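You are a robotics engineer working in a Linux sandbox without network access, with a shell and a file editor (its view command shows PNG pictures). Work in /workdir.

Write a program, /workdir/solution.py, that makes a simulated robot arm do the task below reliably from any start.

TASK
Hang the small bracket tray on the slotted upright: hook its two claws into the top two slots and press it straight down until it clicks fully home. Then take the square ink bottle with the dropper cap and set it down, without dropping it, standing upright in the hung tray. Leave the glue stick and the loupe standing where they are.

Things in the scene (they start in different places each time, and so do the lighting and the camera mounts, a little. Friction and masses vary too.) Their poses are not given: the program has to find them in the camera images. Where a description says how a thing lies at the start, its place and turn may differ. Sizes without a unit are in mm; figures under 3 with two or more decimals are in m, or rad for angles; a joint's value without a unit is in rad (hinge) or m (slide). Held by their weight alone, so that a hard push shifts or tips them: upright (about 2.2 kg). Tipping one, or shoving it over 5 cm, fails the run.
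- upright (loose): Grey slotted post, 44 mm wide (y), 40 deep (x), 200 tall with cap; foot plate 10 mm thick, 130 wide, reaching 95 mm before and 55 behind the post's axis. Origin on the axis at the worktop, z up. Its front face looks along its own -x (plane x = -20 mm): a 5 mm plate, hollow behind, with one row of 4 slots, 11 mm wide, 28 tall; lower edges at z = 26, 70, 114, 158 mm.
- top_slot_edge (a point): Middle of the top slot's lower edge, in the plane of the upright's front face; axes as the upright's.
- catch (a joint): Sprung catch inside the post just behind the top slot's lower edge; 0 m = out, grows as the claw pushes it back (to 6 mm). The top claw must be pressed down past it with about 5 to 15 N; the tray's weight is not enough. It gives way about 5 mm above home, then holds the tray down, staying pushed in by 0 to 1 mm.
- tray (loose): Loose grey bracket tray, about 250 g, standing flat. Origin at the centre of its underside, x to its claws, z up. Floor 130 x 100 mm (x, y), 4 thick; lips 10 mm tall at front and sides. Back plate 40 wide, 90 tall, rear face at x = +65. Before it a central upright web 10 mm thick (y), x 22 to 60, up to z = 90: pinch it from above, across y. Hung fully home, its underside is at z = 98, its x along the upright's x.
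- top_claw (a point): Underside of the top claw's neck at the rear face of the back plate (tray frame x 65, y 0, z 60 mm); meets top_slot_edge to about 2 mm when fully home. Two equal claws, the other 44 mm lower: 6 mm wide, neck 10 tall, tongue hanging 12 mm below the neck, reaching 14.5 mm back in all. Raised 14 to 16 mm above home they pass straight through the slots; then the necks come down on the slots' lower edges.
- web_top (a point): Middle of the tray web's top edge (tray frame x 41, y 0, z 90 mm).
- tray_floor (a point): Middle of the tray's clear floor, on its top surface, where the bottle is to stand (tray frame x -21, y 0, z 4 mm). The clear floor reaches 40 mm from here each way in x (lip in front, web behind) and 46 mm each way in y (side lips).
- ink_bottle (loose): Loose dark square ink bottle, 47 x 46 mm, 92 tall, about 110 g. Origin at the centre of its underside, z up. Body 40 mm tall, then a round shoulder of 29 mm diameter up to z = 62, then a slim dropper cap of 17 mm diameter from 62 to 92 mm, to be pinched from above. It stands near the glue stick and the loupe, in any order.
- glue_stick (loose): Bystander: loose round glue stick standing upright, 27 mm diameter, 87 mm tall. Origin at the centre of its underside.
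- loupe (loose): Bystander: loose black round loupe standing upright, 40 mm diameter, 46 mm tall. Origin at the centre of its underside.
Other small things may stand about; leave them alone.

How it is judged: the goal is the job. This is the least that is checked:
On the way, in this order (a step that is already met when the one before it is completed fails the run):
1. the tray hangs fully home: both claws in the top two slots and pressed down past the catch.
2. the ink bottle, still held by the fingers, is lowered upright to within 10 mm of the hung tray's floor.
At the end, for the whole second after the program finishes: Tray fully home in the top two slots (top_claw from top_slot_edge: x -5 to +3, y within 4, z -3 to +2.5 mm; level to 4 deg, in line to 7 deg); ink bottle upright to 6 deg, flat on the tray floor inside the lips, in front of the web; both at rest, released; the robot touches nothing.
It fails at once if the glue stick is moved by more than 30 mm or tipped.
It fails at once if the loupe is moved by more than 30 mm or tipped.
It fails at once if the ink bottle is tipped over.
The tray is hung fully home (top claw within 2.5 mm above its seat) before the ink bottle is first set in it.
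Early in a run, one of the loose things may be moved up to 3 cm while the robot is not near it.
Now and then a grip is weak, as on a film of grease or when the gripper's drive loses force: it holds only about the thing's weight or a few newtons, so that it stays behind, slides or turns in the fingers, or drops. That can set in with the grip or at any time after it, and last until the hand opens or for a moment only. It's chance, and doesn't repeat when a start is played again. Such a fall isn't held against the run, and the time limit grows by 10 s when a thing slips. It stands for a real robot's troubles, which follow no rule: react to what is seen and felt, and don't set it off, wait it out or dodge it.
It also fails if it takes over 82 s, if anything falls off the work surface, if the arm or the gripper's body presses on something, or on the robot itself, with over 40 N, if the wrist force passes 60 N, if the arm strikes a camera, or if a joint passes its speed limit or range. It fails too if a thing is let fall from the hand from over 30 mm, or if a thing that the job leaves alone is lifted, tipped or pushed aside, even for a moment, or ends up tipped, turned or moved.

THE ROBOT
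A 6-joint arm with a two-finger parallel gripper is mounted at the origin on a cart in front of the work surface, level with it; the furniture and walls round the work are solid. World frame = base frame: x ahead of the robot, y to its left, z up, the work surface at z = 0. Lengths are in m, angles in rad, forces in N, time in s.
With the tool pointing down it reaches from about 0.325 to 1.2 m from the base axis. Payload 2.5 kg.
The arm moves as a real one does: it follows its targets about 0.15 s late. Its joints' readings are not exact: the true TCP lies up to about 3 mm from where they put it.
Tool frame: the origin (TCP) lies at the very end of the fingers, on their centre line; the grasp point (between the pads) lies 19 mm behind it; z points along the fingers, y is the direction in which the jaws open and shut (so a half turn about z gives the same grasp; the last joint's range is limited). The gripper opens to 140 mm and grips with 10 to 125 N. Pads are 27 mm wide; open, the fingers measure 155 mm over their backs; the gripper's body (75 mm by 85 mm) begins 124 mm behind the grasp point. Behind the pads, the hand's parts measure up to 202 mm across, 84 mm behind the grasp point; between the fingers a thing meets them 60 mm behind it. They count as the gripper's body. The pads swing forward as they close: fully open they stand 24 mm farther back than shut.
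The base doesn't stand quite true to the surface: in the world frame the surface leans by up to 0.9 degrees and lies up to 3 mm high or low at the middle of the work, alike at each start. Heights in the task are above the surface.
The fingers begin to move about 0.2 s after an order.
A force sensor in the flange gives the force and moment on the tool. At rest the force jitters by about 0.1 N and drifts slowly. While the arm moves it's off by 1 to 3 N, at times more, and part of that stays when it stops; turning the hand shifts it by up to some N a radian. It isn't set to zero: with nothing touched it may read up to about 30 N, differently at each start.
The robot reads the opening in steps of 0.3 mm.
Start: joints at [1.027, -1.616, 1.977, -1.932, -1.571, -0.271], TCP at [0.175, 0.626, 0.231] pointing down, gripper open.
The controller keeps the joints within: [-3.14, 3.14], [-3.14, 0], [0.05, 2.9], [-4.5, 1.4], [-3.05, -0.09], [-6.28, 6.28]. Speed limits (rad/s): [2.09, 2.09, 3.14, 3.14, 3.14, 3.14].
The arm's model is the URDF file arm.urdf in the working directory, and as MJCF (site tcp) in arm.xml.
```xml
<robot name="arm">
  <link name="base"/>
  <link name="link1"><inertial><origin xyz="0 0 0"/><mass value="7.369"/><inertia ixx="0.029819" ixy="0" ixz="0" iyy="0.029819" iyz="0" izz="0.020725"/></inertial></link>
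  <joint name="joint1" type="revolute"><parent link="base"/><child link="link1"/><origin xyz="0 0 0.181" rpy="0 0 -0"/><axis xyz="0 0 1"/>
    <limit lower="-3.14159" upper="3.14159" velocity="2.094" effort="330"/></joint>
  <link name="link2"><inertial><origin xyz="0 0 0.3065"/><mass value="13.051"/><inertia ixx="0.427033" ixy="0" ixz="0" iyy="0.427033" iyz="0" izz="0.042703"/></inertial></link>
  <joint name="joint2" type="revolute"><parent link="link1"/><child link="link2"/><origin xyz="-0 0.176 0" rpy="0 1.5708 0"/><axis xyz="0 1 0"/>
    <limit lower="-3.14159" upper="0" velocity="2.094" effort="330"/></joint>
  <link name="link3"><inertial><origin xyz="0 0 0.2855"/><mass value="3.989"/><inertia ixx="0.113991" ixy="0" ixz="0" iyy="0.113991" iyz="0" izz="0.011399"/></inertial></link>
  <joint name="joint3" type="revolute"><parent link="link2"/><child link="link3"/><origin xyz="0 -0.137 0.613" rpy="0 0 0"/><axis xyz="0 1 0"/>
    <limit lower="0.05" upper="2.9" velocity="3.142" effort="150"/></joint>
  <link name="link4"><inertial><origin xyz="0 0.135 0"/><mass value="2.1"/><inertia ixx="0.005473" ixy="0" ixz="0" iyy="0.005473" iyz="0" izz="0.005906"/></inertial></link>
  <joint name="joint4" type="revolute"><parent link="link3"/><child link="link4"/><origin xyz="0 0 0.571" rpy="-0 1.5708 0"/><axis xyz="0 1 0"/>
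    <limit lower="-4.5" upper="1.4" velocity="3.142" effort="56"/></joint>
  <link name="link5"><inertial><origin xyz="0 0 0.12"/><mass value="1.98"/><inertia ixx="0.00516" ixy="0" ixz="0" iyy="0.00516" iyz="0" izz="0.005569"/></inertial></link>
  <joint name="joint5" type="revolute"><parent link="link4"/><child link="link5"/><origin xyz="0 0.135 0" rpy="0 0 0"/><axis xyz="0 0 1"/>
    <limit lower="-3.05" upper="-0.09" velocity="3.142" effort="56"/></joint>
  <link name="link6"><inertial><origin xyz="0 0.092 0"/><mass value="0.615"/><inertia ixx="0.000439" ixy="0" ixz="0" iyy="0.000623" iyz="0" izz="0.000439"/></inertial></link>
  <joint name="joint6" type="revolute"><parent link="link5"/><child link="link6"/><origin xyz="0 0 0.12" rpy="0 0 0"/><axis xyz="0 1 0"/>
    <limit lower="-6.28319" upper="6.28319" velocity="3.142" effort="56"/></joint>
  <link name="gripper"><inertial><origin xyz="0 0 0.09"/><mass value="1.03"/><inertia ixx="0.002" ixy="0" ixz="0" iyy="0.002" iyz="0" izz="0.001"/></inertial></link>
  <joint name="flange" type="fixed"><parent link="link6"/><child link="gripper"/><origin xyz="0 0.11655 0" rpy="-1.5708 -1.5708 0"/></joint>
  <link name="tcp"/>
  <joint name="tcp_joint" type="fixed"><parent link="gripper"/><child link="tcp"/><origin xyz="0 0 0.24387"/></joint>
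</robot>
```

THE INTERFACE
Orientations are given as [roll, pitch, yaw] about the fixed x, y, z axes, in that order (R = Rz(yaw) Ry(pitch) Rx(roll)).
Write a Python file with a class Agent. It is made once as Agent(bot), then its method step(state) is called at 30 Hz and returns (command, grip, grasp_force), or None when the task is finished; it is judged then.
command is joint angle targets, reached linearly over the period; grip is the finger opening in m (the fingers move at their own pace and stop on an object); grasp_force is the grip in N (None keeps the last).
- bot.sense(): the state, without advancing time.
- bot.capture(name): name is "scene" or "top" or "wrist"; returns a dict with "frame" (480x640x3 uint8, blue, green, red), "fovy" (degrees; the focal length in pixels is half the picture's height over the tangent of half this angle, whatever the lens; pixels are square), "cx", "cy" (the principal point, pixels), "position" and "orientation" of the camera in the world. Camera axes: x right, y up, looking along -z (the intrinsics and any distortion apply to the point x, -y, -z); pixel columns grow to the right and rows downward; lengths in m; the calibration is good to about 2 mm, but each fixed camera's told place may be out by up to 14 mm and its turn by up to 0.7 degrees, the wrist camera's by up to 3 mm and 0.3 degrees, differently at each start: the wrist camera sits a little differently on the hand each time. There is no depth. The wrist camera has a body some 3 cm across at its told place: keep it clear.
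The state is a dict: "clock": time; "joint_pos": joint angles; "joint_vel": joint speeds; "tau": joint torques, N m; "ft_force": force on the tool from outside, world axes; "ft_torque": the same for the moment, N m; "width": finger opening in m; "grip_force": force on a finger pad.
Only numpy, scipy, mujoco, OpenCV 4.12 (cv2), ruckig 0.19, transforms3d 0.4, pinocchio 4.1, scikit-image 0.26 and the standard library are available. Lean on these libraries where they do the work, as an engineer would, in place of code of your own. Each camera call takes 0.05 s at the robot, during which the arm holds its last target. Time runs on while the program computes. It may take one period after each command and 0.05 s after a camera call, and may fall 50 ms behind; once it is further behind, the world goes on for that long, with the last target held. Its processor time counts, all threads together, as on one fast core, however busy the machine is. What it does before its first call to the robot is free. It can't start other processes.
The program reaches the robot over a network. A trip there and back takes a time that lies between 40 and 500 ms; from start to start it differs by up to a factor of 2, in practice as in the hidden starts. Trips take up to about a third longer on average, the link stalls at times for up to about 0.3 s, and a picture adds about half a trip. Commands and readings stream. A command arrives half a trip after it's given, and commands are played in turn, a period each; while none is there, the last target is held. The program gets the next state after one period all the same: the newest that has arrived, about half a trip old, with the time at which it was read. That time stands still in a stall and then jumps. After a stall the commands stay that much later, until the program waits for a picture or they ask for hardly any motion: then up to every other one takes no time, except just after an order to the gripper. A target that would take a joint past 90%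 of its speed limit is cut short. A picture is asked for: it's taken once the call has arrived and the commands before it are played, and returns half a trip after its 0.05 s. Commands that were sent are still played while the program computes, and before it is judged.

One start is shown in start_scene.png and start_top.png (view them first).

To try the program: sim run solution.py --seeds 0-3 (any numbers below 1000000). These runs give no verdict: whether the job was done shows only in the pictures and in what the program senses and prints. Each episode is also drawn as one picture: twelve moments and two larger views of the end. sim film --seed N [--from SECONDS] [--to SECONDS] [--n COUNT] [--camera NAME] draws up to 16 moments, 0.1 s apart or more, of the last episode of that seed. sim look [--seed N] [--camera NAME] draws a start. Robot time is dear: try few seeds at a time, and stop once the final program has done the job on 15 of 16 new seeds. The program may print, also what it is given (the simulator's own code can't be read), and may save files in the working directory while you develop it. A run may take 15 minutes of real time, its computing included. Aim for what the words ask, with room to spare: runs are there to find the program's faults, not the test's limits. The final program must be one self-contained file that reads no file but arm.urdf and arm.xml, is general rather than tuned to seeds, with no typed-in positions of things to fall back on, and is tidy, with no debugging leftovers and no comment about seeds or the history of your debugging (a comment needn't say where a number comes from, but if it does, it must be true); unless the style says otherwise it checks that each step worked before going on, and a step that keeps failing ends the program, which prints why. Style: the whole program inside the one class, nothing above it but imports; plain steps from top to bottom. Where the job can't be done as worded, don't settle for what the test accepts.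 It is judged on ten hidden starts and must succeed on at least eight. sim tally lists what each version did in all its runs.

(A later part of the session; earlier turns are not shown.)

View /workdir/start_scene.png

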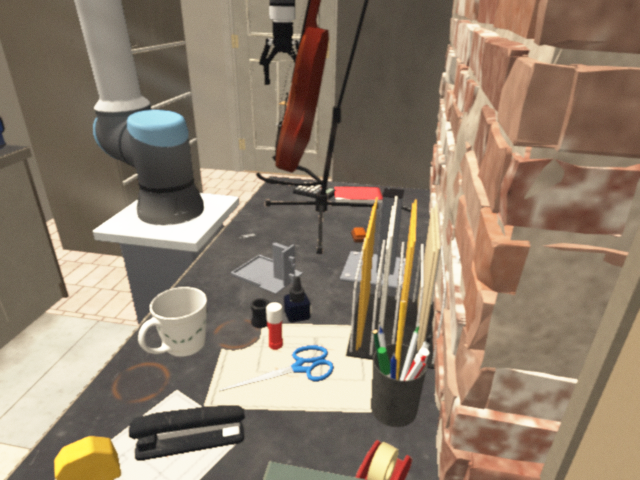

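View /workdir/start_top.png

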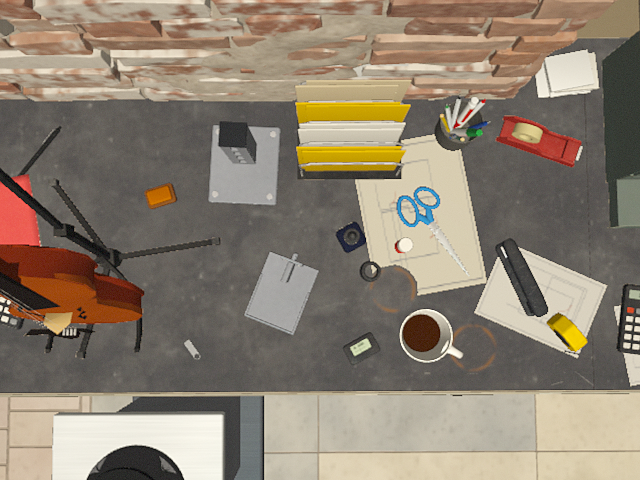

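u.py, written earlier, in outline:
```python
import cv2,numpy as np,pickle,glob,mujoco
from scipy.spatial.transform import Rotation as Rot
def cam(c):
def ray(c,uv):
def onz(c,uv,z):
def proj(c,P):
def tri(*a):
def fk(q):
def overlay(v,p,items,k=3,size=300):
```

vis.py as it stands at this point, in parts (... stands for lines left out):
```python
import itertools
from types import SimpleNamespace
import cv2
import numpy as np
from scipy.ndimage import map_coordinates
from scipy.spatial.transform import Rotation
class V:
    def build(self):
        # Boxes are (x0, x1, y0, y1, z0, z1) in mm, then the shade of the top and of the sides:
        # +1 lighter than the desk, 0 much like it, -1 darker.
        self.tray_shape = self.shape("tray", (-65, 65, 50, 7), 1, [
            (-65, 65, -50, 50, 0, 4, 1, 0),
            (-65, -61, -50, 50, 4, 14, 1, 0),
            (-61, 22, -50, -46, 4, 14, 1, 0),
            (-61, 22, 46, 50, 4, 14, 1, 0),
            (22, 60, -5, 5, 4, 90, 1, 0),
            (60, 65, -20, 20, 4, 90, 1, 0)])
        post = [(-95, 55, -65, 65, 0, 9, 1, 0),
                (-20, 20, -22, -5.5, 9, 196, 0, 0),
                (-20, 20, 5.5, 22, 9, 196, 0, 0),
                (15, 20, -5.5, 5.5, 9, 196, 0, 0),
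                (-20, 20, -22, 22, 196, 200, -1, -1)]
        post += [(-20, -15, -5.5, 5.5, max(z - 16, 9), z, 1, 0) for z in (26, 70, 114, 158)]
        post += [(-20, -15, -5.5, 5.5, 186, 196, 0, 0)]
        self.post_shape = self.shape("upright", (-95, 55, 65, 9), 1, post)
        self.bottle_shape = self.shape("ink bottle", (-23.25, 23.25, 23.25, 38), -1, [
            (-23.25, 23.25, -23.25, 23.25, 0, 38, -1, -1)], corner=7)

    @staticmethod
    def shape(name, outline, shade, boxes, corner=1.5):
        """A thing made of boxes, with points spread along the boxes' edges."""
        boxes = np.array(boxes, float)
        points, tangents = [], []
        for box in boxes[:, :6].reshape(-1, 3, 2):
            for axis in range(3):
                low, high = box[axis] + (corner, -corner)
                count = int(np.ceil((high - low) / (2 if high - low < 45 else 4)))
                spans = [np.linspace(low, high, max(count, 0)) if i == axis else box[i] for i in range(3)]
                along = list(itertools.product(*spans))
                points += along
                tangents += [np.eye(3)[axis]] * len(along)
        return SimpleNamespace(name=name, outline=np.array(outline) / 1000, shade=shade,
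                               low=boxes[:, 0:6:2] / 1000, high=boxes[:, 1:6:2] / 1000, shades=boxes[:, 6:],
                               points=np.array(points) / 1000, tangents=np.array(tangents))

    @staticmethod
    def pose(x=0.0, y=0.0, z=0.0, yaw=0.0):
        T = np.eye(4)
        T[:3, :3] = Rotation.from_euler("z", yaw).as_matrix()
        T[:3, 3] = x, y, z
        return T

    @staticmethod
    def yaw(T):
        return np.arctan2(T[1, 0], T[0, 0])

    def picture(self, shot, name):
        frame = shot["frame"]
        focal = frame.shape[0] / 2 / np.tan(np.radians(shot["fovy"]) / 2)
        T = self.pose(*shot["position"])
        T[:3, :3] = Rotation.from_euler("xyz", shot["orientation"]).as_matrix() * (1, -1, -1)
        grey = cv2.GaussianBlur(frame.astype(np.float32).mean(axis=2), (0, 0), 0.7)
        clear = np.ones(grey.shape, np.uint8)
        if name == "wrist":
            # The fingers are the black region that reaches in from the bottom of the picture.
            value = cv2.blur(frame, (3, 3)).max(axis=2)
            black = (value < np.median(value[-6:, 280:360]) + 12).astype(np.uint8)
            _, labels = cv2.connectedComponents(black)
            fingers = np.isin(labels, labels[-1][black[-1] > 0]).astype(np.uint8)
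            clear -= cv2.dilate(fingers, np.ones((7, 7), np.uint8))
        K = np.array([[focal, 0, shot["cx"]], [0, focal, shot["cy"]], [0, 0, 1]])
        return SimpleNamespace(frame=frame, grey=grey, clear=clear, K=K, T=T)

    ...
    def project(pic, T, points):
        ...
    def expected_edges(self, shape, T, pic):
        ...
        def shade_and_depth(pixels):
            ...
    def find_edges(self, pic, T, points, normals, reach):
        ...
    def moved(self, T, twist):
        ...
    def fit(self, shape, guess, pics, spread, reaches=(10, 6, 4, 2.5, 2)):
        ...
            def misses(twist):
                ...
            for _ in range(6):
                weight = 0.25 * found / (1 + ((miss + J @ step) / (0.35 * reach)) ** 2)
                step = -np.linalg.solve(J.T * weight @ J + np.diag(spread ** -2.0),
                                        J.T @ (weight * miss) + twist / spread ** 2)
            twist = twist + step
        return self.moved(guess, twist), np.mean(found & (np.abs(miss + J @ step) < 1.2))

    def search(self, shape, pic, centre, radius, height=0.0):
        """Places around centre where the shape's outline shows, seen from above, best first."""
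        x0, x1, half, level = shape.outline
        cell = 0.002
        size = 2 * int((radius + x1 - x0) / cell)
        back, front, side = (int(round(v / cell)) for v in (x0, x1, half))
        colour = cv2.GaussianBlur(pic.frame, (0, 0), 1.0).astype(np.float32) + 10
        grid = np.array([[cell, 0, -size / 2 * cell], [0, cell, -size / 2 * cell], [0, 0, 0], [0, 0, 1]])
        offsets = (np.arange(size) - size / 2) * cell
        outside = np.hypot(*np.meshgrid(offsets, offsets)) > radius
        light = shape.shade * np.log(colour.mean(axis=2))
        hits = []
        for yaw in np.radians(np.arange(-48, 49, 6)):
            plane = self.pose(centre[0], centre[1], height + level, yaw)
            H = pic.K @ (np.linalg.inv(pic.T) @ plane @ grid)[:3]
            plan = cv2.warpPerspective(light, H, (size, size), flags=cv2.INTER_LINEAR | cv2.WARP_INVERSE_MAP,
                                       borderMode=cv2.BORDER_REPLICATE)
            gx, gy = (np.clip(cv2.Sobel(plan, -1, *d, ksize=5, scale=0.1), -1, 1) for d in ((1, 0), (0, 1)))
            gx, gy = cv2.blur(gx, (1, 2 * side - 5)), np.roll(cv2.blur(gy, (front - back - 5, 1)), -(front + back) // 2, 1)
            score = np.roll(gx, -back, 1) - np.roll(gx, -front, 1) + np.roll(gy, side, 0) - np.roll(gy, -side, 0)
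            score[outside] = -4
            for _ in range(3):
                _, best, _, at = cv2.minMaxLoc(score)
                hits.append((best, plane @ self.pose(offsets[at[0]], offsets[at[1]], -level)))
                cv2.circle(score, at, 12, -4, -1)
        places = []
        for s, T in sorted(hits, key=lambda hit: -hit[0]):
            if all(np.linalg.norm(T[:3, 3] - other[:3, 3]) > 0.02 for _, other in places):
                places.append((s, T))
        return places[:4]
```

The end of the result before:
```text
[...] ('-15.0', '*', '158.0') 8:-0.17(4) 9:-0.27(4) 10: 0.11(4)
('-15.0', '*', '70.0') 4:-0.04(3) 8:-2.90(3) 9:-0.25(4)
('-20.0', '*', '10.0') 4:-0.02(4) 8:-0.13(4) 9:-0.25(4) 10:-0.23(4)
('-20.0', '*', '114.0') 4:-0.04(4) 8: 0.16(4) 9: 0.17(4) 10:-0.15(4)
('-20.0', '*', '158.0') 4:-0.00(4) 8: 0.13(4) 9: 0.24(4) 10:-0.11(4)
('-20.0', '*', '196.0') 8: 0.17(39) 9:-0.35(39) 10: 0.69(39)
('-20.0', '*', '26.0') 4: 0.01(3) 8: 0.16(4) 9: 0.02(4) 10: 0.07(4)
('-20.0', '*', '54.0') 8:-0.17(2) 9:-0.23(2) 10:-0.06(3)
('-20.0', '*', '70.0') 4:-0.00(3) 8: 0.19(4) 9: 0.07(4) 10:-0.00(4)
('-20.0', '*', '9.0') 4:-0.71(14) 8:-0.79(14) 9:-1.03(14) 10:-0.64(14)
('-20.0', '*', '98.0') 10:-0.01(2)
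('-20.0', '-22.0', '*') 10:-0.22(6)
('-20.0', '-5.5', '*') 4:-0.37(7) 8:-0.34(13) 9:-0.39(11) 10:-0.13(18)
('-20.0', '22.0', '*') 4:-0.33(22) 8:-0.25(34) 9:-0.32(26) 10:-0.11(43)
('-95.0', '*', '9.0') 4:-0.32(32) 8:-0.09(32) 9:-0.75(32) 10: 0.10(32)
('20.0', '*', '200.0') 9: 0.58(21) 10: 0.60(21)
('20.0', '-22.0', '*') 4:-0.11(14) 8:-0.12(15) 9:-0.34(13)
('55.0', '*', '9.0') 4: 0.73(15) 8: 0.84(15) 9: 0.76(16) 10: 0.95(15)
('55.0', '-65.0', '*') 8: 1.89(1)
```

```bash
cd /workdir; cat > head.txt <<'E'
import itertools
from types import SimpleNamespace

import cv2
import mujoco
import numpy as np
from scipy.ndimage import map_coordinates
from scipy.spatial.transform import Rotation


class Agent:
    """Hangs the bracket tray on the slotted upright, then stands the ink bottle in it.

    The steps are generators that yield once per control period. Poses are 4 x 4 matrices. A step
    that does not work raises RuntimeError and is tried again from a fresh look.
    """

    PERIOD = 1 / 30
    TRIES = 4
    CLEAR_HEIGHT = 0.25     # fingertip height that clears the upright and the desk's small things
    CAMERA_OFFSET = 0.0665  # how far the wrist camera sits from the tool's axis
    OPEN, NARROW = 0.14, 0.036
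    WEB, CAP = 0.010, 0.017

    # How far a guessed pose may be out: x, y, z in m, then roll, pitch, yaw in rad.
    FLAT = (0.01, 0.01, 0.0001, 0.001, 0.001, 0.1)
    STANDING = (0.01, 0.01, 0.01, 0.01, 0.01, 0.1)
    LOOSE = (0.01, 0.01, 0.01, 0.1, 0.1, 0.1)
    PINCHED = (0.005, 0.005, 0.005, 0.004, 0.03, 0.02)

    def __init__(self, bot):
        self.bot = bot
        self.model = mujoco.MjModel.from_xml_path("arm.xml")
        self.data = mujoco.MjData(self.model)
        self.state = self.target = None
        self.opening, self.grip_force, self.holding = self.NARROW, 20.0, None
        self.overview = self.post = self.tray = self.bottle = None
        self.camera_skew = 0.0
        self.steps = self.job()

        # The tool points down with its camera on the near side, facing the upright's slots.
        self.down = np.diag([-1.0, 1.0, -1.0, 1.0])
        self.home = self.pose(-0.085, 0, 0.098)                  # hung tray in the upright's frame
        self.web_grip = self.pose(0.039, 0, 0.052) @ self.down   # tool in the tray's frame
        self.cap_grip = self.pose(0, 0, 0.066) @ self.down       # tool in the bottle's frame
        self.tray_floor = self.pose(-0.021, 0, 0.004)

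        # A box is x0, x1, y0, y1, z0, z1 in mm, then the shade of its top and of its sides: 1 lighter
        # than the desk, 0 much like it, -1 darker. Sizes are as seen, so without the bevels.
        tray = [(-65, 65, -50, 50, 0, 4, 1, 0),
                (-64.8, -61.5, -49.8, 49.8, 4, 10, 1, 0),
                (-61.5, 19, -49.8, -46.5, 4, 10, 1, 0),
                (-61.5, 19, 46.5, 49.8, 4, 10, 1, 0),
                (22, 60, -4.8, 4.8, 4, 90, 1, 0),
                (60, 65, -20, 20, 4, 90, 1, 0)]
        post = [(-95, 54.3, -64.3, 64.3, 0, 10, 1, 0),
                (-20, 20, -22, -5.5, 10, 196, 0, 0),
                (-20, 20, 5.5, 22, 10, 196, 0, 0),
                (-15, 20, -5.5, 5.5, 10, 196, 0, 0),
                (-20.5, 20.5, -22.5, 22.5, 196, 200, -1, -1)]
        post += [(-20, -15, -5.5, 5.5, z - 16, z, 1, 0) for z in (26, 70, 114, 158)]
        foot_under_tray = (-13, 143, -68, 68, -98, -88, 1, 0)
        self.tray_shape = self.shape("tray", tray, outline=(-65, 65, 50, 7))
        self.hung_shape = self.shape("tray", tray, outline=(-65, 65, 50, 7), backdrop=[foot_under_tray])
        self.post_shape = self.shape("upright", post, outline=(-95, 55, 65, 10))
        self.bottle_shape = self.shape("ink bottle", [(-22.5, 22.5, -22.5, 22.5, 30, 36, -1, -1)],
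                                       outline=(-22.5, 22.5, 22.5, 36), corner=8)

    def step(self, state):
        self.state = state
        if self.target is None:
            self.target = np.array(state["joint_pos"])
        try:
            next(self.steps)
        except StopIteration:
            return None
        except RuntimeError as trouble:
            print(f"Stopped: {trouble}.")
            return None
        return self.target, self.opening, self.grip_force

    # ---- The job ----

    def job(self):
        yield from self.retry(self.survey)
        yield from self.swing_to_work()
        yield from self.retry(self.hang_tray)
        yield from self.retry(self.stand_bottle)
        print("Done: the tray hangs home and the ink bottle stands in it.")

    def retry(self, task):
        for _ in range(self.TRIES):
            try:
                return (yield from task())
            except RuntimeError as trouble:
                print(f"{self.state['clock']:.1f} s, {task.__name__}: {trouble}.")
                reason = trouble
            if self.overview is not None:
                yield from self.withdraw()
        raise RuntimeError(f"{task.__name__} failed {self.TRIES} times, last because {reason}")

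    def survey(self):
        """Find the three things roughly, with the top camera."""
        pic = yield from self.look("top")
        self.post, self.tray, self.bottle = (
            self.spot_from_top(shape, pic) for shape in (self.post_shape, self.tray_shape, self.bottle_shape))
        self.overview = self.post

    def swing_to_work(self):
        """Fold the arm in, so that it passes inside the violin, and unfold it before the upright."""
        folded = np.array([0.64, -2.21, 1.58, -0.94, -np.pi / 2, -0.27])
        swung = np.array([-1.35, -2.21, 1.58, -0.94, -np.pi / 2, 1.6])
        arrived = self.ik(self.post @ self.pose(-0.13, 0, self.CLEAR_HEIGHT) @ self.down, swung)
        legs = np.diff([self.target, folded, swung, arrived], axis=0)
        start = self.target
        for progress in self.blend([1.6, 2.3, 1.9]):
            self.target = start + progress @ legs
            yield

    def hang_tray(self):
        yield from self.measure_post()
        yield from self.measure_tray()
        if self.height_above_home() is None:
            yield from self.grasp_tray()
            yield from self.hook_tray()
        else:
            yield from self.grasp(self.tray @ self.web_grip, self.WEB, 80)
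            self.seat = self.post @ self.home @ self.web_grip
        yield from self.press_home()
        yield from self.release(0.09)
        pic = yield from self.look("wrist")
        self.tray, support = self.fit(self.hung_shape, self.post @ self.home, [pic], self.STANDING)
        height = self.height_above_home()
        if support < 0.5 or height is None or height > 0.0025:
            raise RuntimeError("the tray is not home after the press")
        yield from self.withdraw()

    def measure_post(self):
        """Fit the upright to two wrist views, taken with the hand turned as it will be for hooking."""
        yield from self.move(self.level(self.post) @ self.pose(-0.13, 0, self.CLEAR_HEIGHT) @ self.down)
        self.opening = self.OPEN
        yield from self.wait_for_fingers()
        first = yield from self.look("wrist")
        rough = self.spot(self.post_shape, first, self.post, 0.08, self.STANDING)
        if rough is None:
            raise RuntimeError("the wrist camera does not see the upright")
        yield from self.move(self.level(rough) @ self.pose(-0.06, 0, self.CLEAR_HEIGHT - 0.01) @ self.down)
        second = yield from self.look("wrist")
        self.post, support = self.fit(self.post_shape, rough, [first, second], self.STANDING)
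        if support < 0.6:
            raise RuntimeError("the two views of the upright disagree")

    def measure_tray(self):
        """Find the tray, be it on the desk or left hanging by an earlier try."""
        pic = yield from self.look("wrist")
        hung, support = self.fit(self.hung_shape, self.post @ self.home, [pic], self.STANDING)
        if support > 0.7:
            self.tray = hung
            return
        yield from self.move(self.level(self.tray, self.CLEAR_HEIGHT) @ self.pose(0.02) @ self.down)
        first = yield from self.look("wrist")
        rough = self.spot(self.tray_shape, first, self.tray, 0.15, self.LOOSE)
        if rough is None:
            raise RuntimeError("the tray is not seen standing on the desk")
        self.opening = self.NARROW
        yield from self.move(rough @ self.pose(z=0.17) @ self.web_grip)
        yield from self.wait_for_fingers()
        yield from self.move(rough @ self.pose(z=0.065) @ self.web_grip, limit=15)
        second = yield from self.look("wrist")
        self.tray, support = self.fit(self.tray_shape, rough, [first, second], self.LOOSE)
        if support < 0.6:
            raise RuntimeError("the two views of the tray disagree")

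    def height_above_home(self):
        """How far the top claw is above its seat, or None if the tray is not in the top two slots."""
        claw = self.pose(0.065, 0, 0.06)
        x, y, z = (np.linalg.inv(self.post @ self.home @ claw) @ self.tray @ claw)[:3, 3]
        return z if abs(x) < 0.008 and abs(y) < 0.006 and -0.006 < z < 0.014 else None

    def grasp_tray(self):
        """Check that the upright is still where it was, then pinch the tray's web."""
        pic = yield from self.look("top")
        before = self.overview
        self.overview = self.spot(self.post_shape, pic, before, 0.05, self.FLAT) 
        if self.overview is None:
            self.overview = before
        if self.distance(before, self.overview) > 0.005:
            raise RuntimeError("the upright has been moved")
        yield from self.grasp(self.tray @ self.web_grip, self.WEB, 80)

    def hook_tray(self):
        """Carry the tray to the upright and pass its claws through the top two slots."""
        picked, raised = self.commanded(), self.post @ self.pose(z=0.015) @ self.home
        aloft = self.pose(z=raised[2, 3] - self.tray[2, 3]) @ picked
        before_slots = raised @ self.pose(-0.05)
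        try:
            yield from self.move(self.pose(z=0.02) @ picked)
            grip = yield from self.measure_grip()
            yield from self.move(aloft, before_slots @ grip)
            grip = yield from self.measure_grip()
            yield from self.move(raised @ self.pose(-0.02) @ grip, speed=0.05, limit=8)
            if (yield from self.feel(raised @ grip, speed=0.012, limit=5, lead=0.004)):
                if self.distance(self.actual(), raised @ grip) > 0.003:
                    raise RuntimeError("the claws did not enter the slots")
        except RuntimeError:
            yield from self.put_tray_back(picked, aloft)
            raise
        self.seat = self.pose(z=-0.015) @ self.commanded()
        self.camera_skew = (np.linalg.inv(self.web_grip) @ grip)[1, 3]

    def measure_grip(self):
        """The tool's pose in the frame of the held tray, as the wrist camera sees it."""
        pic = yield from self.look("wrist")
        tool = self.actual()
        tray, support = self.fit(self.tray_shape, tool @ np.linalg.inv(self.web_grip), [pic], self.PINCHED)
        grip = np.linalg.inv(tray) @ tool
        if support < 0.6 or self.distance(grip, self.web_grip) > 0.008 or self.angle(grip, self.web_grip) > 0.05:
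            raise RuntimeError("the tray has slipped in the fingers")
        return grip

    def put_tray_back(self, picked, aloft):
        """Return the tray to where it stood, holding it lightly so that the desk can level it."""
        here = self.commanded()
        if self.distance(here, aloft) > 0.005 and here[2, 3] > aloft[2, 3] - 0.01:
            gap = -(np.linalg.inv(self.post @ self.home @ self.web_grip) @ here)[0, 3]
            if self.dropped():
                self.tray = self.level(here @ np.linalg.inv(self.web_grip), 0)
                return
            yield from self.move(here @ self.pose(max(0.05 + gap, 0)), aloft)
        if not self.dropped():
            self.grip_force = 10.0
            yield from self.feel(picked, speed=0.04, limit=25, lead=0.015)

    def press_home(self):
        """Press the tray down past the catch until its claws bear on the slots' lower edges."""
        beyond = self.pose(z=-0.005) @ self.seat
        yield from self.feel(beyond, speed=0.008, limit=24, lead=0.002)

    def stand_bottle(self):
        yield from self.measure_bottle()
        skew = self.pose(y=self.camera_skew)
        floor = self.tray @ self.tray_floor
        in_tray = self.bottle[2, 3] > floor[2, 3] / 2
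        facing = self.pose(*self.bottle[:3, 3], self.yaw(floor) if in_tray else 0)
        pick, place = facing @ self.cap_grip @ skew, floor @ self.cap_grip @ skew
        hover = self.pose(z=0.035) @ place
        yield from self.move(self.level(pick @ self.down, self.commanded()[2, 3]) @ self.down,
                             self.pose(z=0.045) @ pick, limit=15)
        yield from self.grasp(pick, self.CAP, 25)
        aloft = self.pose(z=hover[2, 3] - pick[2, 3]) @ pick
        route = [aloft] if in_tray else [aloft, hover @ self.pose(0.05)]
        try:
            yield from self.move(*route, hover)
            touched = yield from self.feel(self.pose(z=-0.006) @ place, speed=0.015, limit=5, lead=0.004)
        finally:
            self.bottle = self.actual() @ np.linalg.inv(self.cap_grip)
        if not touched:
            raise RuntimeError("the bottle was not felt to touch the tray")
        yield from self.release(self.NARROW)
        yield from self.withdraw()
        yield from self.measure_bottle()
        x, y, z = (np.linalg.inv(floor) @ self.bottle)[:3, 3]
        if max(abs(x), abs(y), abs(z)) > 0.014:
            raise RuntimeError("the bottle does not stand in the middle of the tray")

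    def measure_bottle(self):
        """Find the bottle, in the tray or on the desk, and fit it from straight above."""
        floor = self.tray @ self.tray_floor
        for _ in range(3):
            view = self.pose(*self.bottle[:2, 3], self.CLEAR_HEIGHT + 0.02)
            yield from self.move(view @ self.pose(self.CAMERA_OFFSET) @ self.down)
            pic = yield from self.look("wrist")
            found = self.spot(self.bottle_shape, pic, floor, 0.035, self.FLAT, floor[2, 3])
            if found is None:
                found = self.spot(self.bottle_shape, pic, view, 0.2, self.FLAT, self.post[2, 3])
            if found is None:
                raise RuntimeError("the ink bottle is not seen standing")
            self.bottle = found
            if np.linalg.norm(found[:2, 3] - view[:2, 3]) < 0.025:
                return
        raise RuntimeError("the ink bottle does not stay put under the camera")

    # ---- The hand ----

    def grasp(self, pose, width, force):
        self.opening = self.NARROW
        yield from self.wait_for_fingers()
        yield from self.move(self.level(pose @ self.down, self.commanded()[2, 3]) @ self.down,
                             pose, speed=0.1, limit=12)
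        yield from self.settle()
        self.opening, self.grip_force = 0.0, force
        yield from self.wait_for_fingers()
        if abs(self.state["width"] - width) > 0.004:
            raise RuntimeError(f"the fingers closed to {self.state['width'] * 1000:.0f} mm, not {width * 1000:.0f}")
        self.holding = width

    def dropped(self):
        return self.holding is not None and self.state["width"] < self.holding / 2

    def release(self, opening):
        self.holding, self.opening = None, opening
        yield from self.wait_for_fingers()

    def withdraw(self):
        """Let go and rise straight up, clear of everything."""
        yield from self.release(max(self.opening, self.NARROW))
        here = self.commanded()
        yield from self.move(self.pose(z=max(self.CLEAR_HEIGHT - here[2, 3], 0)) @ here, limit=np.inf)

    def wait_for_fingers(self):
        """Wait until the fingers reach their opening, or have come to rest on something."""
        start = since = self.state["clock"]
        width = self.state["width"]
        while abs(self.state["width"] - self.opening) > 0.002:
            now = self.state["clock"]
            if abs(self.state["width"] - width) > 0.0005:
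                since, width = now, self.state["width"]
            if now - since > (0.25 if since > start else 1.5):
                return
            yield

    # ---- The arm ----

    def move(self, *poses, speed=0.3, limit=25.0):
        """Move the tool in straight lines through the poses. Stops if it meets or loses something."""
        path = [self.commanded(), *poses]
        shifts = np.diff([T[:3, 3] for T in path], axis=0)
        turns = np.array([Rotation.from_matrix(T[:3, :3] @ path[0][:3, :3].T).as_rotvec() for T in path])
        turns = np.diff(turns, axis=0)
        lengths = np.maximum(np.linalg.norm(shifts, axis=1), 0.2 * np.linalg.norm(turns, axis=1))
        unloaded = self.force()
        for progress in self.blend(np.maximum(1.9 * lengths / speed, 2.4 * np.sqrt(lengths))):
            T = self.pose(*(path[0][:3, 3] + progress @ shifts))
            T[:3, :3] = Rotation.from_rotvec(progress @ turns).as_matrix() @ path[0][:3, :3]
            self.target = self.ik(T, self.target)
            yield
            if self.dropped():
                yield from self.halt()
                raise RuntimeError("it slipped out of the fingers")
            if np.linalg.norm(self.force() - unloaded) > limit:
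                yield from self.halt()
                raise RuntimeError("the hand met something on its way")

    def feel(self, goal, speed, limit, lead):
        """Creep towards goal until the force against the motion passes limit; returns whether it did.

        The command is never more than lead ahead of the last reading, which bounds the overshoot
        however late the readings come.
        """
        yield from self.settle()
        start, unloaded = self.commanded(), self.force()
        length = self.distance(start, goal)
        direction = (goal[:3, 3] - start[:3, 3]) / length
        sent, deadline = 0.0, self.state["clock"] + 2 + length / min(speed, lead)
        while self.state["clock"] < deadline:
            reached = (self.actual()[:3, 3] - start[:3, 3]) @ direction
            if self.dropped():
                raise RuntimeError("it slipped out of the fingers")
            if (start[:3, :3] @ (unloaded - self.force())) @ direction > limit:
                self.target = self.ik(self.pose(*reached * direction) @ start, self.target)
                return True
            if reached > length - 0.0003:
                break
            sent = max(sent, min(sent + speed * self.PERIOD, reached + lead, length))
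            self.target = self.ik(self.pose(*sent * direction) @ start, self.target)
            yield
        return False

    def halt(self):
        """Ease back to where the arm was last read."""
        start, back = self.target, self.state["joint_pos"] - self.target
        for progress in self.blend([0.1 + 2 * np.abs(back).max()]):
            self.target = start + progress * back
            yield

    def settle(self):
        deadline = self.state["clock"] + 1.5
        while self.state["clock"] < deadline and (self.distance(self.actual(), self.commanded()) > 0.0004
                                                  or np.abs(self.state["joint_vel"]).max() > 0.01):
            yield

    def blend(self, durations):
        """Per period, the progress along each of several minimum-jerk legs that overlap a little."""
        durations = np.maximum(durations, self.PERIOD)
        starts = np.r_[0, np.cumsum(durations[:-1] - 0.35 * np.minimum(durations[:-1], durations[1:]))]
        for tick in range(1, int((starts[-1] + durations[-1]) / self.PERIOD) + 2):
            u = np.clip((tick * self.PERIOD - starts) / durations, 0, 1)
            yield u ** 3 * (10 - 15 * u + 6 * u ** 2)

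    def force(self):
        """The wrist force in the tool's axes, in which the sensor's offset stays nearly fixed."""
        return self.actual()[:3, :3].T @ self.state["ft_force"]

    def actual(self):
        return self.fk(self.state["joint_pos"])

    def commanded(self):
        return self.fk(self.target)

    def fk(self, joints):
        self.data.qpos[:] = joints
        mujoco.mj_kinematics(self.model, self.data)
        T = np.eye(4)
        T[:3, :3], T[:3, 3] = self.data.site("tcp").xmat.reshape(3, 3), self.data.site("tcp").xpos
        return T

    def ik(self, goal, joints):
        J = np.zeros((6, 6))
        for _ in range(50):
            T = self.fk(joints)
            error = np.r_[goal[:3, 3] - T[:3, 3], Rotation.from_matrix(goal[:3, :3] @ T[:3, :3].T).as_rotvec()]
            if np.abs(error).max() < 1e-6:
                return joints
            mujoco.mj_comPos(self.model, self.data)
            mujoco.mj_jacSite(self.model, self.data, J[:3], J[3:], self.data.site("tcp").id)
            change = np.linalg.solve(J, error)
            joints = joints + change * min(1, 0.3 / np.abs(change).max())
        raise RuntimeError("a pose is out of the arm's reach")

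    # ---- The cameras ----

    def look(self, name):
        yield from self.settle()
        pic = self.picture(self.bot.capture(name), name)
        yield
        return pic

    def spot_from_top(self, shape, pic):
        found = self.spot(shape, pic, pic.T, 0.4, self.FLAT)
        if found is None:
            raise RuntimeError(f"the top camera does not see the {shape.name}")
        return found

    def spot(self, shape, pic, near, radius, spread, height=0.0):
        """The pose of the shape within radius of near, or None if it does not show there."""
        for strength, guess in self.search(shape, pic, near[:2, 3], radius, height):
            T, support = self.fit(shape, guess, [pic], spread, (6, 4, 2.5, 2))
            if strength > 2.3 and support > 0.6 and (shape is not self.bottle_shape or self.is_inky(pic, T)):
                return T
        return None

    def is_inky(self, pic, T):
        """Whether the body is dark and bluer than the cap, which tells the bottle from other dark squares."""
        ring = np.array([(np.cos(a), np.sin(a), 0) for a in np.arange(16) * np.pi / 8])
        body, cap = (np.median(cv2.remap(pic.frame, self.project(pic, T, points)[None].astype(np.float32),
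                                         None, cv2.INTER_LINEAR)[0], axis=0)
                     for points in (0.019 * ring + (0, 0, 0.04), 0.009 * ring + (0, 0, 0.062)))
        return (body[0] - body[2]) - (cap[0] - cap[2]) > 6 and body.max() < 120

E
python3 - <<'E'
s=open('vis.py').read()
def part(a,b=None): return s[s.index(a):(s.index(b) if b else None)]
vis=part('    def picture','    def moved')+part('    def fit')
vis=vis.replace("hits.append((best,","hits.append((best,").replace("for s, T in sorted","for strength, T in sorted").replace("places.append((s, T))","places.append((strength, T))").replace("centre, radius, height=0.0","centre, radius, height")
shape=part('    @staticmethod\n    def shape','    @staticmethod\n    def pose')
shape=shape.replace("(name, outline, shade, boxes, corner=1.5)","(name, boxes, outline, backdrop=(), corner=1.0)").replace("boxes = np.array(boxes, float)\n        ","").replace("in boxes[:, :6]","in np.array(boxes, float)[:, :6]").replace("(2 if high - low < 45 else 4)","(1 if high - low < 10 else 3)").replace("        return Simple","        boxes = np.array([*boxes, *backdrop], float)\n        return Simple").replace("shade=shade","shade=boxes[0, 6]")
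geo='''
    # ---- Geometry ----

'''+shape+part('    @staticmethod\n    def pose','    def picture')+'''    def level(self, T, z=None):
        """T without its tilt, at height z if that is given."""
        return self.pose(T[0, 3], T[1, 3], T[2, 3] if z is None else z, self.yaw(T))

'''+part('    def moved','    def fit')+'''    @staticmethod
    def distance(A, B):
        return np.linalg.norm(A[:3, 3] - B[:3, 3])

    @staticmethod
    def angle(A, B):
        return Rotation.from_matrix(A[:3, :3].T @ B[:3, :3]).magnitude()
'''
open('solution.py','w').write(open('head.txt').read()+vis+geo)
E
cat > wrap.txt <<'E'


import pickle, time, os
Base = Agent
def ps(T): return np.r_[T[:3,3]*1000,Rotation.from_matrix(T[:3,:3]).as_euler('xyz',degrees=True)].round(1).tolist()
class Agent(Base):
    def __init__(s, bot):
        super().__init__(bot); s.L=[]; s.P=[]; s.F=[]; s.tag='%d'%(time.time()*100%1e8); s.ph=None
    def picture(s, shot, name):
        p=super().picture(shot,name); p.i=len(s.P); s.P.append(dict(shot,name=name,st=s.state)); return p
    def fit(s, shape, guess, pics, spread, *a):
        T,q=super().fit(shape,guess,pics,spread,*a)
        k=[n for n in ('tray_shape','hung_shape','post_shape','bottle_shape') if getattr(s,n) is shape][0]
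        s.F.append((s.state['clock'],k,[p.i for p in pics],guess,spread,T,q)); return T,q
    def step(s, st):
        try: r=super().step(st)
        except Exception:
            s.dump(); raise
        g=s.steps; ph=[]
        while g is not None: ph.append(g.gi_code.co_name); g=g.gi_yieldfrom
        s.L.append((st,s.target.copy(),s.opening,'/'.join(ph[2:])))
        if r is None or len(s.L)%450==0: s.dump()
        if r is None: print('tag',s.tag)
        return r
    def dump(s): pickle.dump((s.L,s.P,s.F),open('d/r_%s.pkl'%s.tag,'wb'))
E
cat > an.py <<'E'
from u import *; import sys
from solution import Agent
v=Agent(None)
def load(t):
    f=sorted(glob.glob('d/r_*'))[int(t)] if t.startswith('-') else 'd/r_%s.pkl'%t
    return pickle.load(open(f,'rb'))
if __name__=='__main__':
    L,P,F=load(sys.argv[1]); mode=sys.argv[2]
    if 'p' in mode:
        last=None
        for st,q,o,ph in L:
            if ph!=last: print('%.2f'%st['clock'],ph,(fk(st['joint_pos'])[0]*1000).round(1),'w %.1f'%(st['width']*1000),st['ft_force'].round(1))
            last=ph
    if 'f' in mode:
        for t,k,ids,g,sp,T,q in F: print('%.1f'%t,k,ids,ps(T),'%.2f'%q)
    if 'i' in mode:
        I=[]
        for i,s in enumerate(P):
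            p=v.picture(s,s['name']); it={k:(getattr(v,k),T) for t,k,ids,g,sp,T,q in F if i in ids and q>.4}
            im=overlay(v,p,list(it.values()),2,None); im=cv2.resize(im,(640,480),interpolation=cv2.INTER_AREA); cv2.putText(im,'%d %.1f'%(i,s['st']['clock']),(5,20),0,.7,(0,255,255),2); I.append(im)
        if len(sys.argv)>3: I=[I[int(j)] for j in sys.argv[3].split(',')]
        while len(I)%3: I.append(I[0]*0)
        cv2.imwrite('m.png',np.vstack([np.hstack(I[i:i+3]) for i in range(0,len(I),3)]))
    if 'F' in mode:
        n=0
        for st,q,o,ph in L:
            if 'feel' in ph or 'release' in ph:
                n+=1
                if n%2: print('%.2f'%st['clock'],ph[-22:],(fk(st['joint_pos'])[0]*1000).round(1),(fk(q)[0]*1000).round(1),st['ft_force'].round(1),'%.1f'%(st['width']*1000))
E
cat > go.sh <<'E'
cat solution.py wrap.txt > dev.py; sim run dev.py --seeds $1
E
sh go.sh 0; python3 an.py -1 pfi
```

View /workdir/m.png

```text
seed 0: ran (44.08 s, 0.49 s of it while the program computed)
  peaks (forces smoothed over 0.04 s; joint_speed as a share of its limit): {'wrist_N': 28.67, 'joint_speed': 0.77}
  printed:
    Done: the tray hangs home and the ink bottle stands in it.
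    tag 21431778
seed 0 drawn, picture: /workdir/pics/film_4_0.png
1 run
0.00 survey/look [175.1 626.  231.2] w 140.1 [  6.6  12.4 -20.7]
0.23  [175.1 626.  231.2] w 140.1 [  6.5  12.3 -20.8]
5.33 hang_tray/measure_post/move [ 553.8 -176.9  261.7] w 35.9 [ -6.9   3.9 -22.7]
5.38 hang_tray/measure_post/wait_for_fingers [ 556.4 -172.9  256.5] w 35.9 [ -6.4   4.2 -21.2]
6.18 hang_tray/measure_post/look [ 560. -168.  250.] w 139.5 [ -7.1   3.  -20.6]
6.50 hang_tray/measure_post/move [ 560. -168.  250.] w 140.1 [ -6.7   3.3 -20.8]
7.13 hang_tray/measure_post/look/settle [ 599.4 -178.1  241.8] w 140.1 [ -7.2   3.3 -20.4]
7.49 hang_tray/measure_post/look [ 623.2 -184.   236.3] w 140.1 [ -6.8   3.1 -20.8]
7.80 hang_tray/measure_tray/look [ 623.6 -184.1  236.3] w 140.1 [ -6.4   3.6 -21.1]
8.10 hang_tray/measure_tray/move [ 623.6 -184.1  236.3] w 140.1 [ -6.3   3.8 -20.8]
9.17 hang_tray/measure_tray/look/settle [ 493.6 -244.3  248.3] w 140.1 [ -7.6  -0.5 -20.9]
9.60 hang_tray/measure_tray/look [ 472.  -253.9  250. ] w 140.1 [ -6.6  -0.6 -20.9]
9.92 hang_tray/measure_tray/move [ 471.9 -253.9  250. ] w 140.1 [ -6.7  -0.7 -20.9]
10.46 hang_tray/measure_tray/wait_for_fingers [ 484.9 -245.5  233.4] w 94.8 [ -6.7  -0.3 -21.5]
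10.72 hang_tray/measure_tray/move [ 496.2 -237.4  218.1] w 36.2 [ -7.   -0.8 -20.6]
11.53 hang_tray/measure_tray/look/settle [ 496.9 -238.3  137.1] w 35.9 [ -7.2  -0.6 -22.1]
11.93 hang_tray/measure_tray/look [ 496.7 -238.5  112.6] w 35.9 [ -6.7  -0.6 -20.7]
12.23 hang_tray/grasp_tray/look [ 496.8 -238.6  112.4] w 35.9 [ -6.4  -0.3 -20.9]
12.53 hang_tray/grasp_tray/grasp/move [ 496.8 -238.6  112.5] w 35.9 [ -6.3  -0.4 -20.8]
13.87 hang_tray/grasp_tray/grasp/settle [ 496.3 -239.1   52.7] w 35.9 [ -7.7  -0.1 -20.5]
14.13 hang_tray/grasp_tray/grasp/wait_for_fingers [ 496.4 -239.1   48. ] w 35.9 [ -6.9  -0.3 -20.8]
14.90 hang_tray/hook_tray/move [ 496.6 -239.3   48.1] w 7.9 [ -7.   -1.  -17.8]
15.27 hang_tray/hook_tray/measure_grip/look/settle [ 496.  -238.8   51.2] w 7.9 [ -7.1  -0.6 -24.5]
15.67 hang_tray/hook_tray/measure_grip/look [ 496.3 -239.1   67.6] w 7.9 [ -6.3  -0.7 -23.9]
15.98 hang_tray/hook_tray/move [ 496.3 -239.    67.7] w 7.9 [ -6.2  -0.2 -23.8]
17.28 hang_tray/hook_tray/measure_grip/look/settle [ 557.9 -196.8  160.7] w 7.9 [ -7.    2.8 -23.2]
17.77 hang_tray/hook_tray/measure_grip/look [ 588.4 -175.2  160.5] w 7.9 [ -7.4   3.4 -23.4]
18.09 hang_tray/hook_tray/move [ 588.5 -175.1  160.5] w 7.9 [ -7.8   3.2 -23.2]
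19.26 hang_tray/hook_tray/feel/settle [ 614.9 -181.4  160.8] w 7.9 [ -7.2   3.2 -23.5]
19.52 hang_tray/hook_tray/feel [ 617.6 -182.   160.9] w 7.9 [ -7.1   3.2 -23.1]
21.39 hang_tray/press_home/feel/settle [ 635.5 -186.3  160.8] w 7.9 [-12.1   4.4 -22. ]
21.76 hang_tray/press_home/feel [ 635.6 -186.3  160.9] w 7.9 [ -7.    3.8 -23.3]
24.82 hang_tray/release/wait_for_fingers [ 636.  -186.6  145.5] w 7.9 [-17.1   8.2   1.6]
25.52 hang_tray/look [ 635.5 -186.3  145.5] w 89.4 [ -6.9   3.2 -20.8]
25.82 hang_tray/withdraw/move [ 635.5 -186.3  145.5] w 90.0 [ -7.3   3.  -20.9]
26.63 stand_bottle/measure_bottle/move [ 635.9 -186.5  227.2] w 90.0 [ -7.1   4.  -19.8]
28.39 stand_bottle/measure_bottle/look/settle [ 595.  -422.7  267.5] w 90.0 [ -7.    0.5 -20.8]
28.89 stand_bottle/measure_bottle/look [ 588.7 -457.8  270. ] w 90.0 [ -7.1   0.6 -20.8]
29.21 stand_bottle/move [ 588.7 -458.   270. ] w 90.0 [ -7.1   0.9 -21. ]
30.67 stand_bottle/grasp/wait_for_fingers [ 521.9 -460.2  159.3] w 90.0 [ -7.3   0.4 -20.3]
31.38 stand_bottle/grasp/move [ 521.6 -459.7  107.2] w 36.8 [ -6.6   0.4 -20.9]
32.27 stand_bottle/grasp/settle [ 521.6 -459.8   75.1] w 35.9 [ -6.7   0.2 -20.5]
32.64 stand_bottle/grasp/wait_for_fingers [ 521.6 -459.7   62.3] w 35.9 [ -7.1  -0.5 -20. ]
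33.38 stand_bottle/move [ 521.6 -459.8   62.2] w 15.5 [ -7.1   0.4 -19.9]
36.21 stand_bottle/feel/settle [ 551.  -166.4  196.1] w 15.5 [ -7.8   2.3 -22.5]
36.60 stand_bottle/feel [ 576.9 -172.4  196.5] w 15.5 [ -7.    3.4 -21.7]
40.04 stand_bottle/release/wait_for_fingers [ 577.3 -172.6  158.8] w 15.5 [ -8.9   4.1 -13.5]
40.51 stand_bottle/withdraw/move [ 577.3 -172.5  158.7] w 35.3 [ -7.3   3.2 -20.8]
41.24 stand_bottle/measure_bottle/move [ 577.4 -172.7  219. ] w 35.9 [ -6.7   3.  -20.5]
41.90 stand_bottle/measure_bottle/look/settle [ 617.9 -173.4  262.2] w 35.9 [ -7.    0.5 -20.4]
42.30 stand_bottle/measure_bottle/look [ 645.  -173.8  269.9] w 35.9 [ -7.3  -0.1 -21.2]
42.63  [ 645.2 -173.7  270. ] w 35.9 [ -7.5   0.  -20.8]
0.2 post_shape [0] [ 685.93 -200.32   -0.     -0.01   -0.    -14.41] 0.99
0.2 tray_shape [0] [ 451.97 -255.19    0.     -0.      0.      3.64] 0.88
0.2 bottle_shape [0] [ 522.2  -457.99    0.     -0.     -0.    -41.73] 1.00
6.5 post_shape [1] [ 681.94 -197.96   -3.66   -0.56   -0.04  -13.33] 0.96
7.8 post_shape [1, 2] [ 682.01 -198.23   -3.82   -0.58   -0.15  -13.37] 0.95
8.1 hung_shape [3] [ 596.09 -177.86  123.6    -0.53   -0.18  -12.8 ] 0.38
9.9 tray_shape [4] [ 457.8  -243.56   -4.43   -0.79    0.14    4.89] 1.00
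12.2 tray_shape [4, 5] [ 457.52 -243.13   -4.04   -0.76    0.09    4.86] 0.97
12.5 post_shape [6] [ 685.85 -200.35   -0.     -0.01    0.    -14.37] 0.91
16.0 tray_shape [7] [ 457.   -242.15   15.98   -0.67    0.08    4.97] 0.94
18.1 tray_shape [8] [ 550.36 -165.72  108.37   -0.58    0.01  -13.39] 0.94
25.8 hung_shape [9] [ 599.3  -177.75   92.18   -0.7    -1.43  -13.39] 0.94
29.2 bottle_shape [10] [ 608.56 -187.33   95.65   -0.      0.      5.56] 0.07
29.2 bottle_shape [10] [ 568.21 -190.48   95.65    0.      0.     30.  ] 0.00
29.2 bottle_shape [10] [ 581.8  -167.62   95.65    0.      0.    -30.  ] 0.00
29.2 bottle_shape [10] [ 580.28 -144.57   95.65    0.      0.     42.  ] 0.00
29.2 bottle_shape [10] [ 521.58 -458.91   -3.82    0.      0.    -41.65] 1.00
42.6 bottle_shape [11] [ 578.39 -172.88   95.66   -0.      0.    -51.22] 1.00
```

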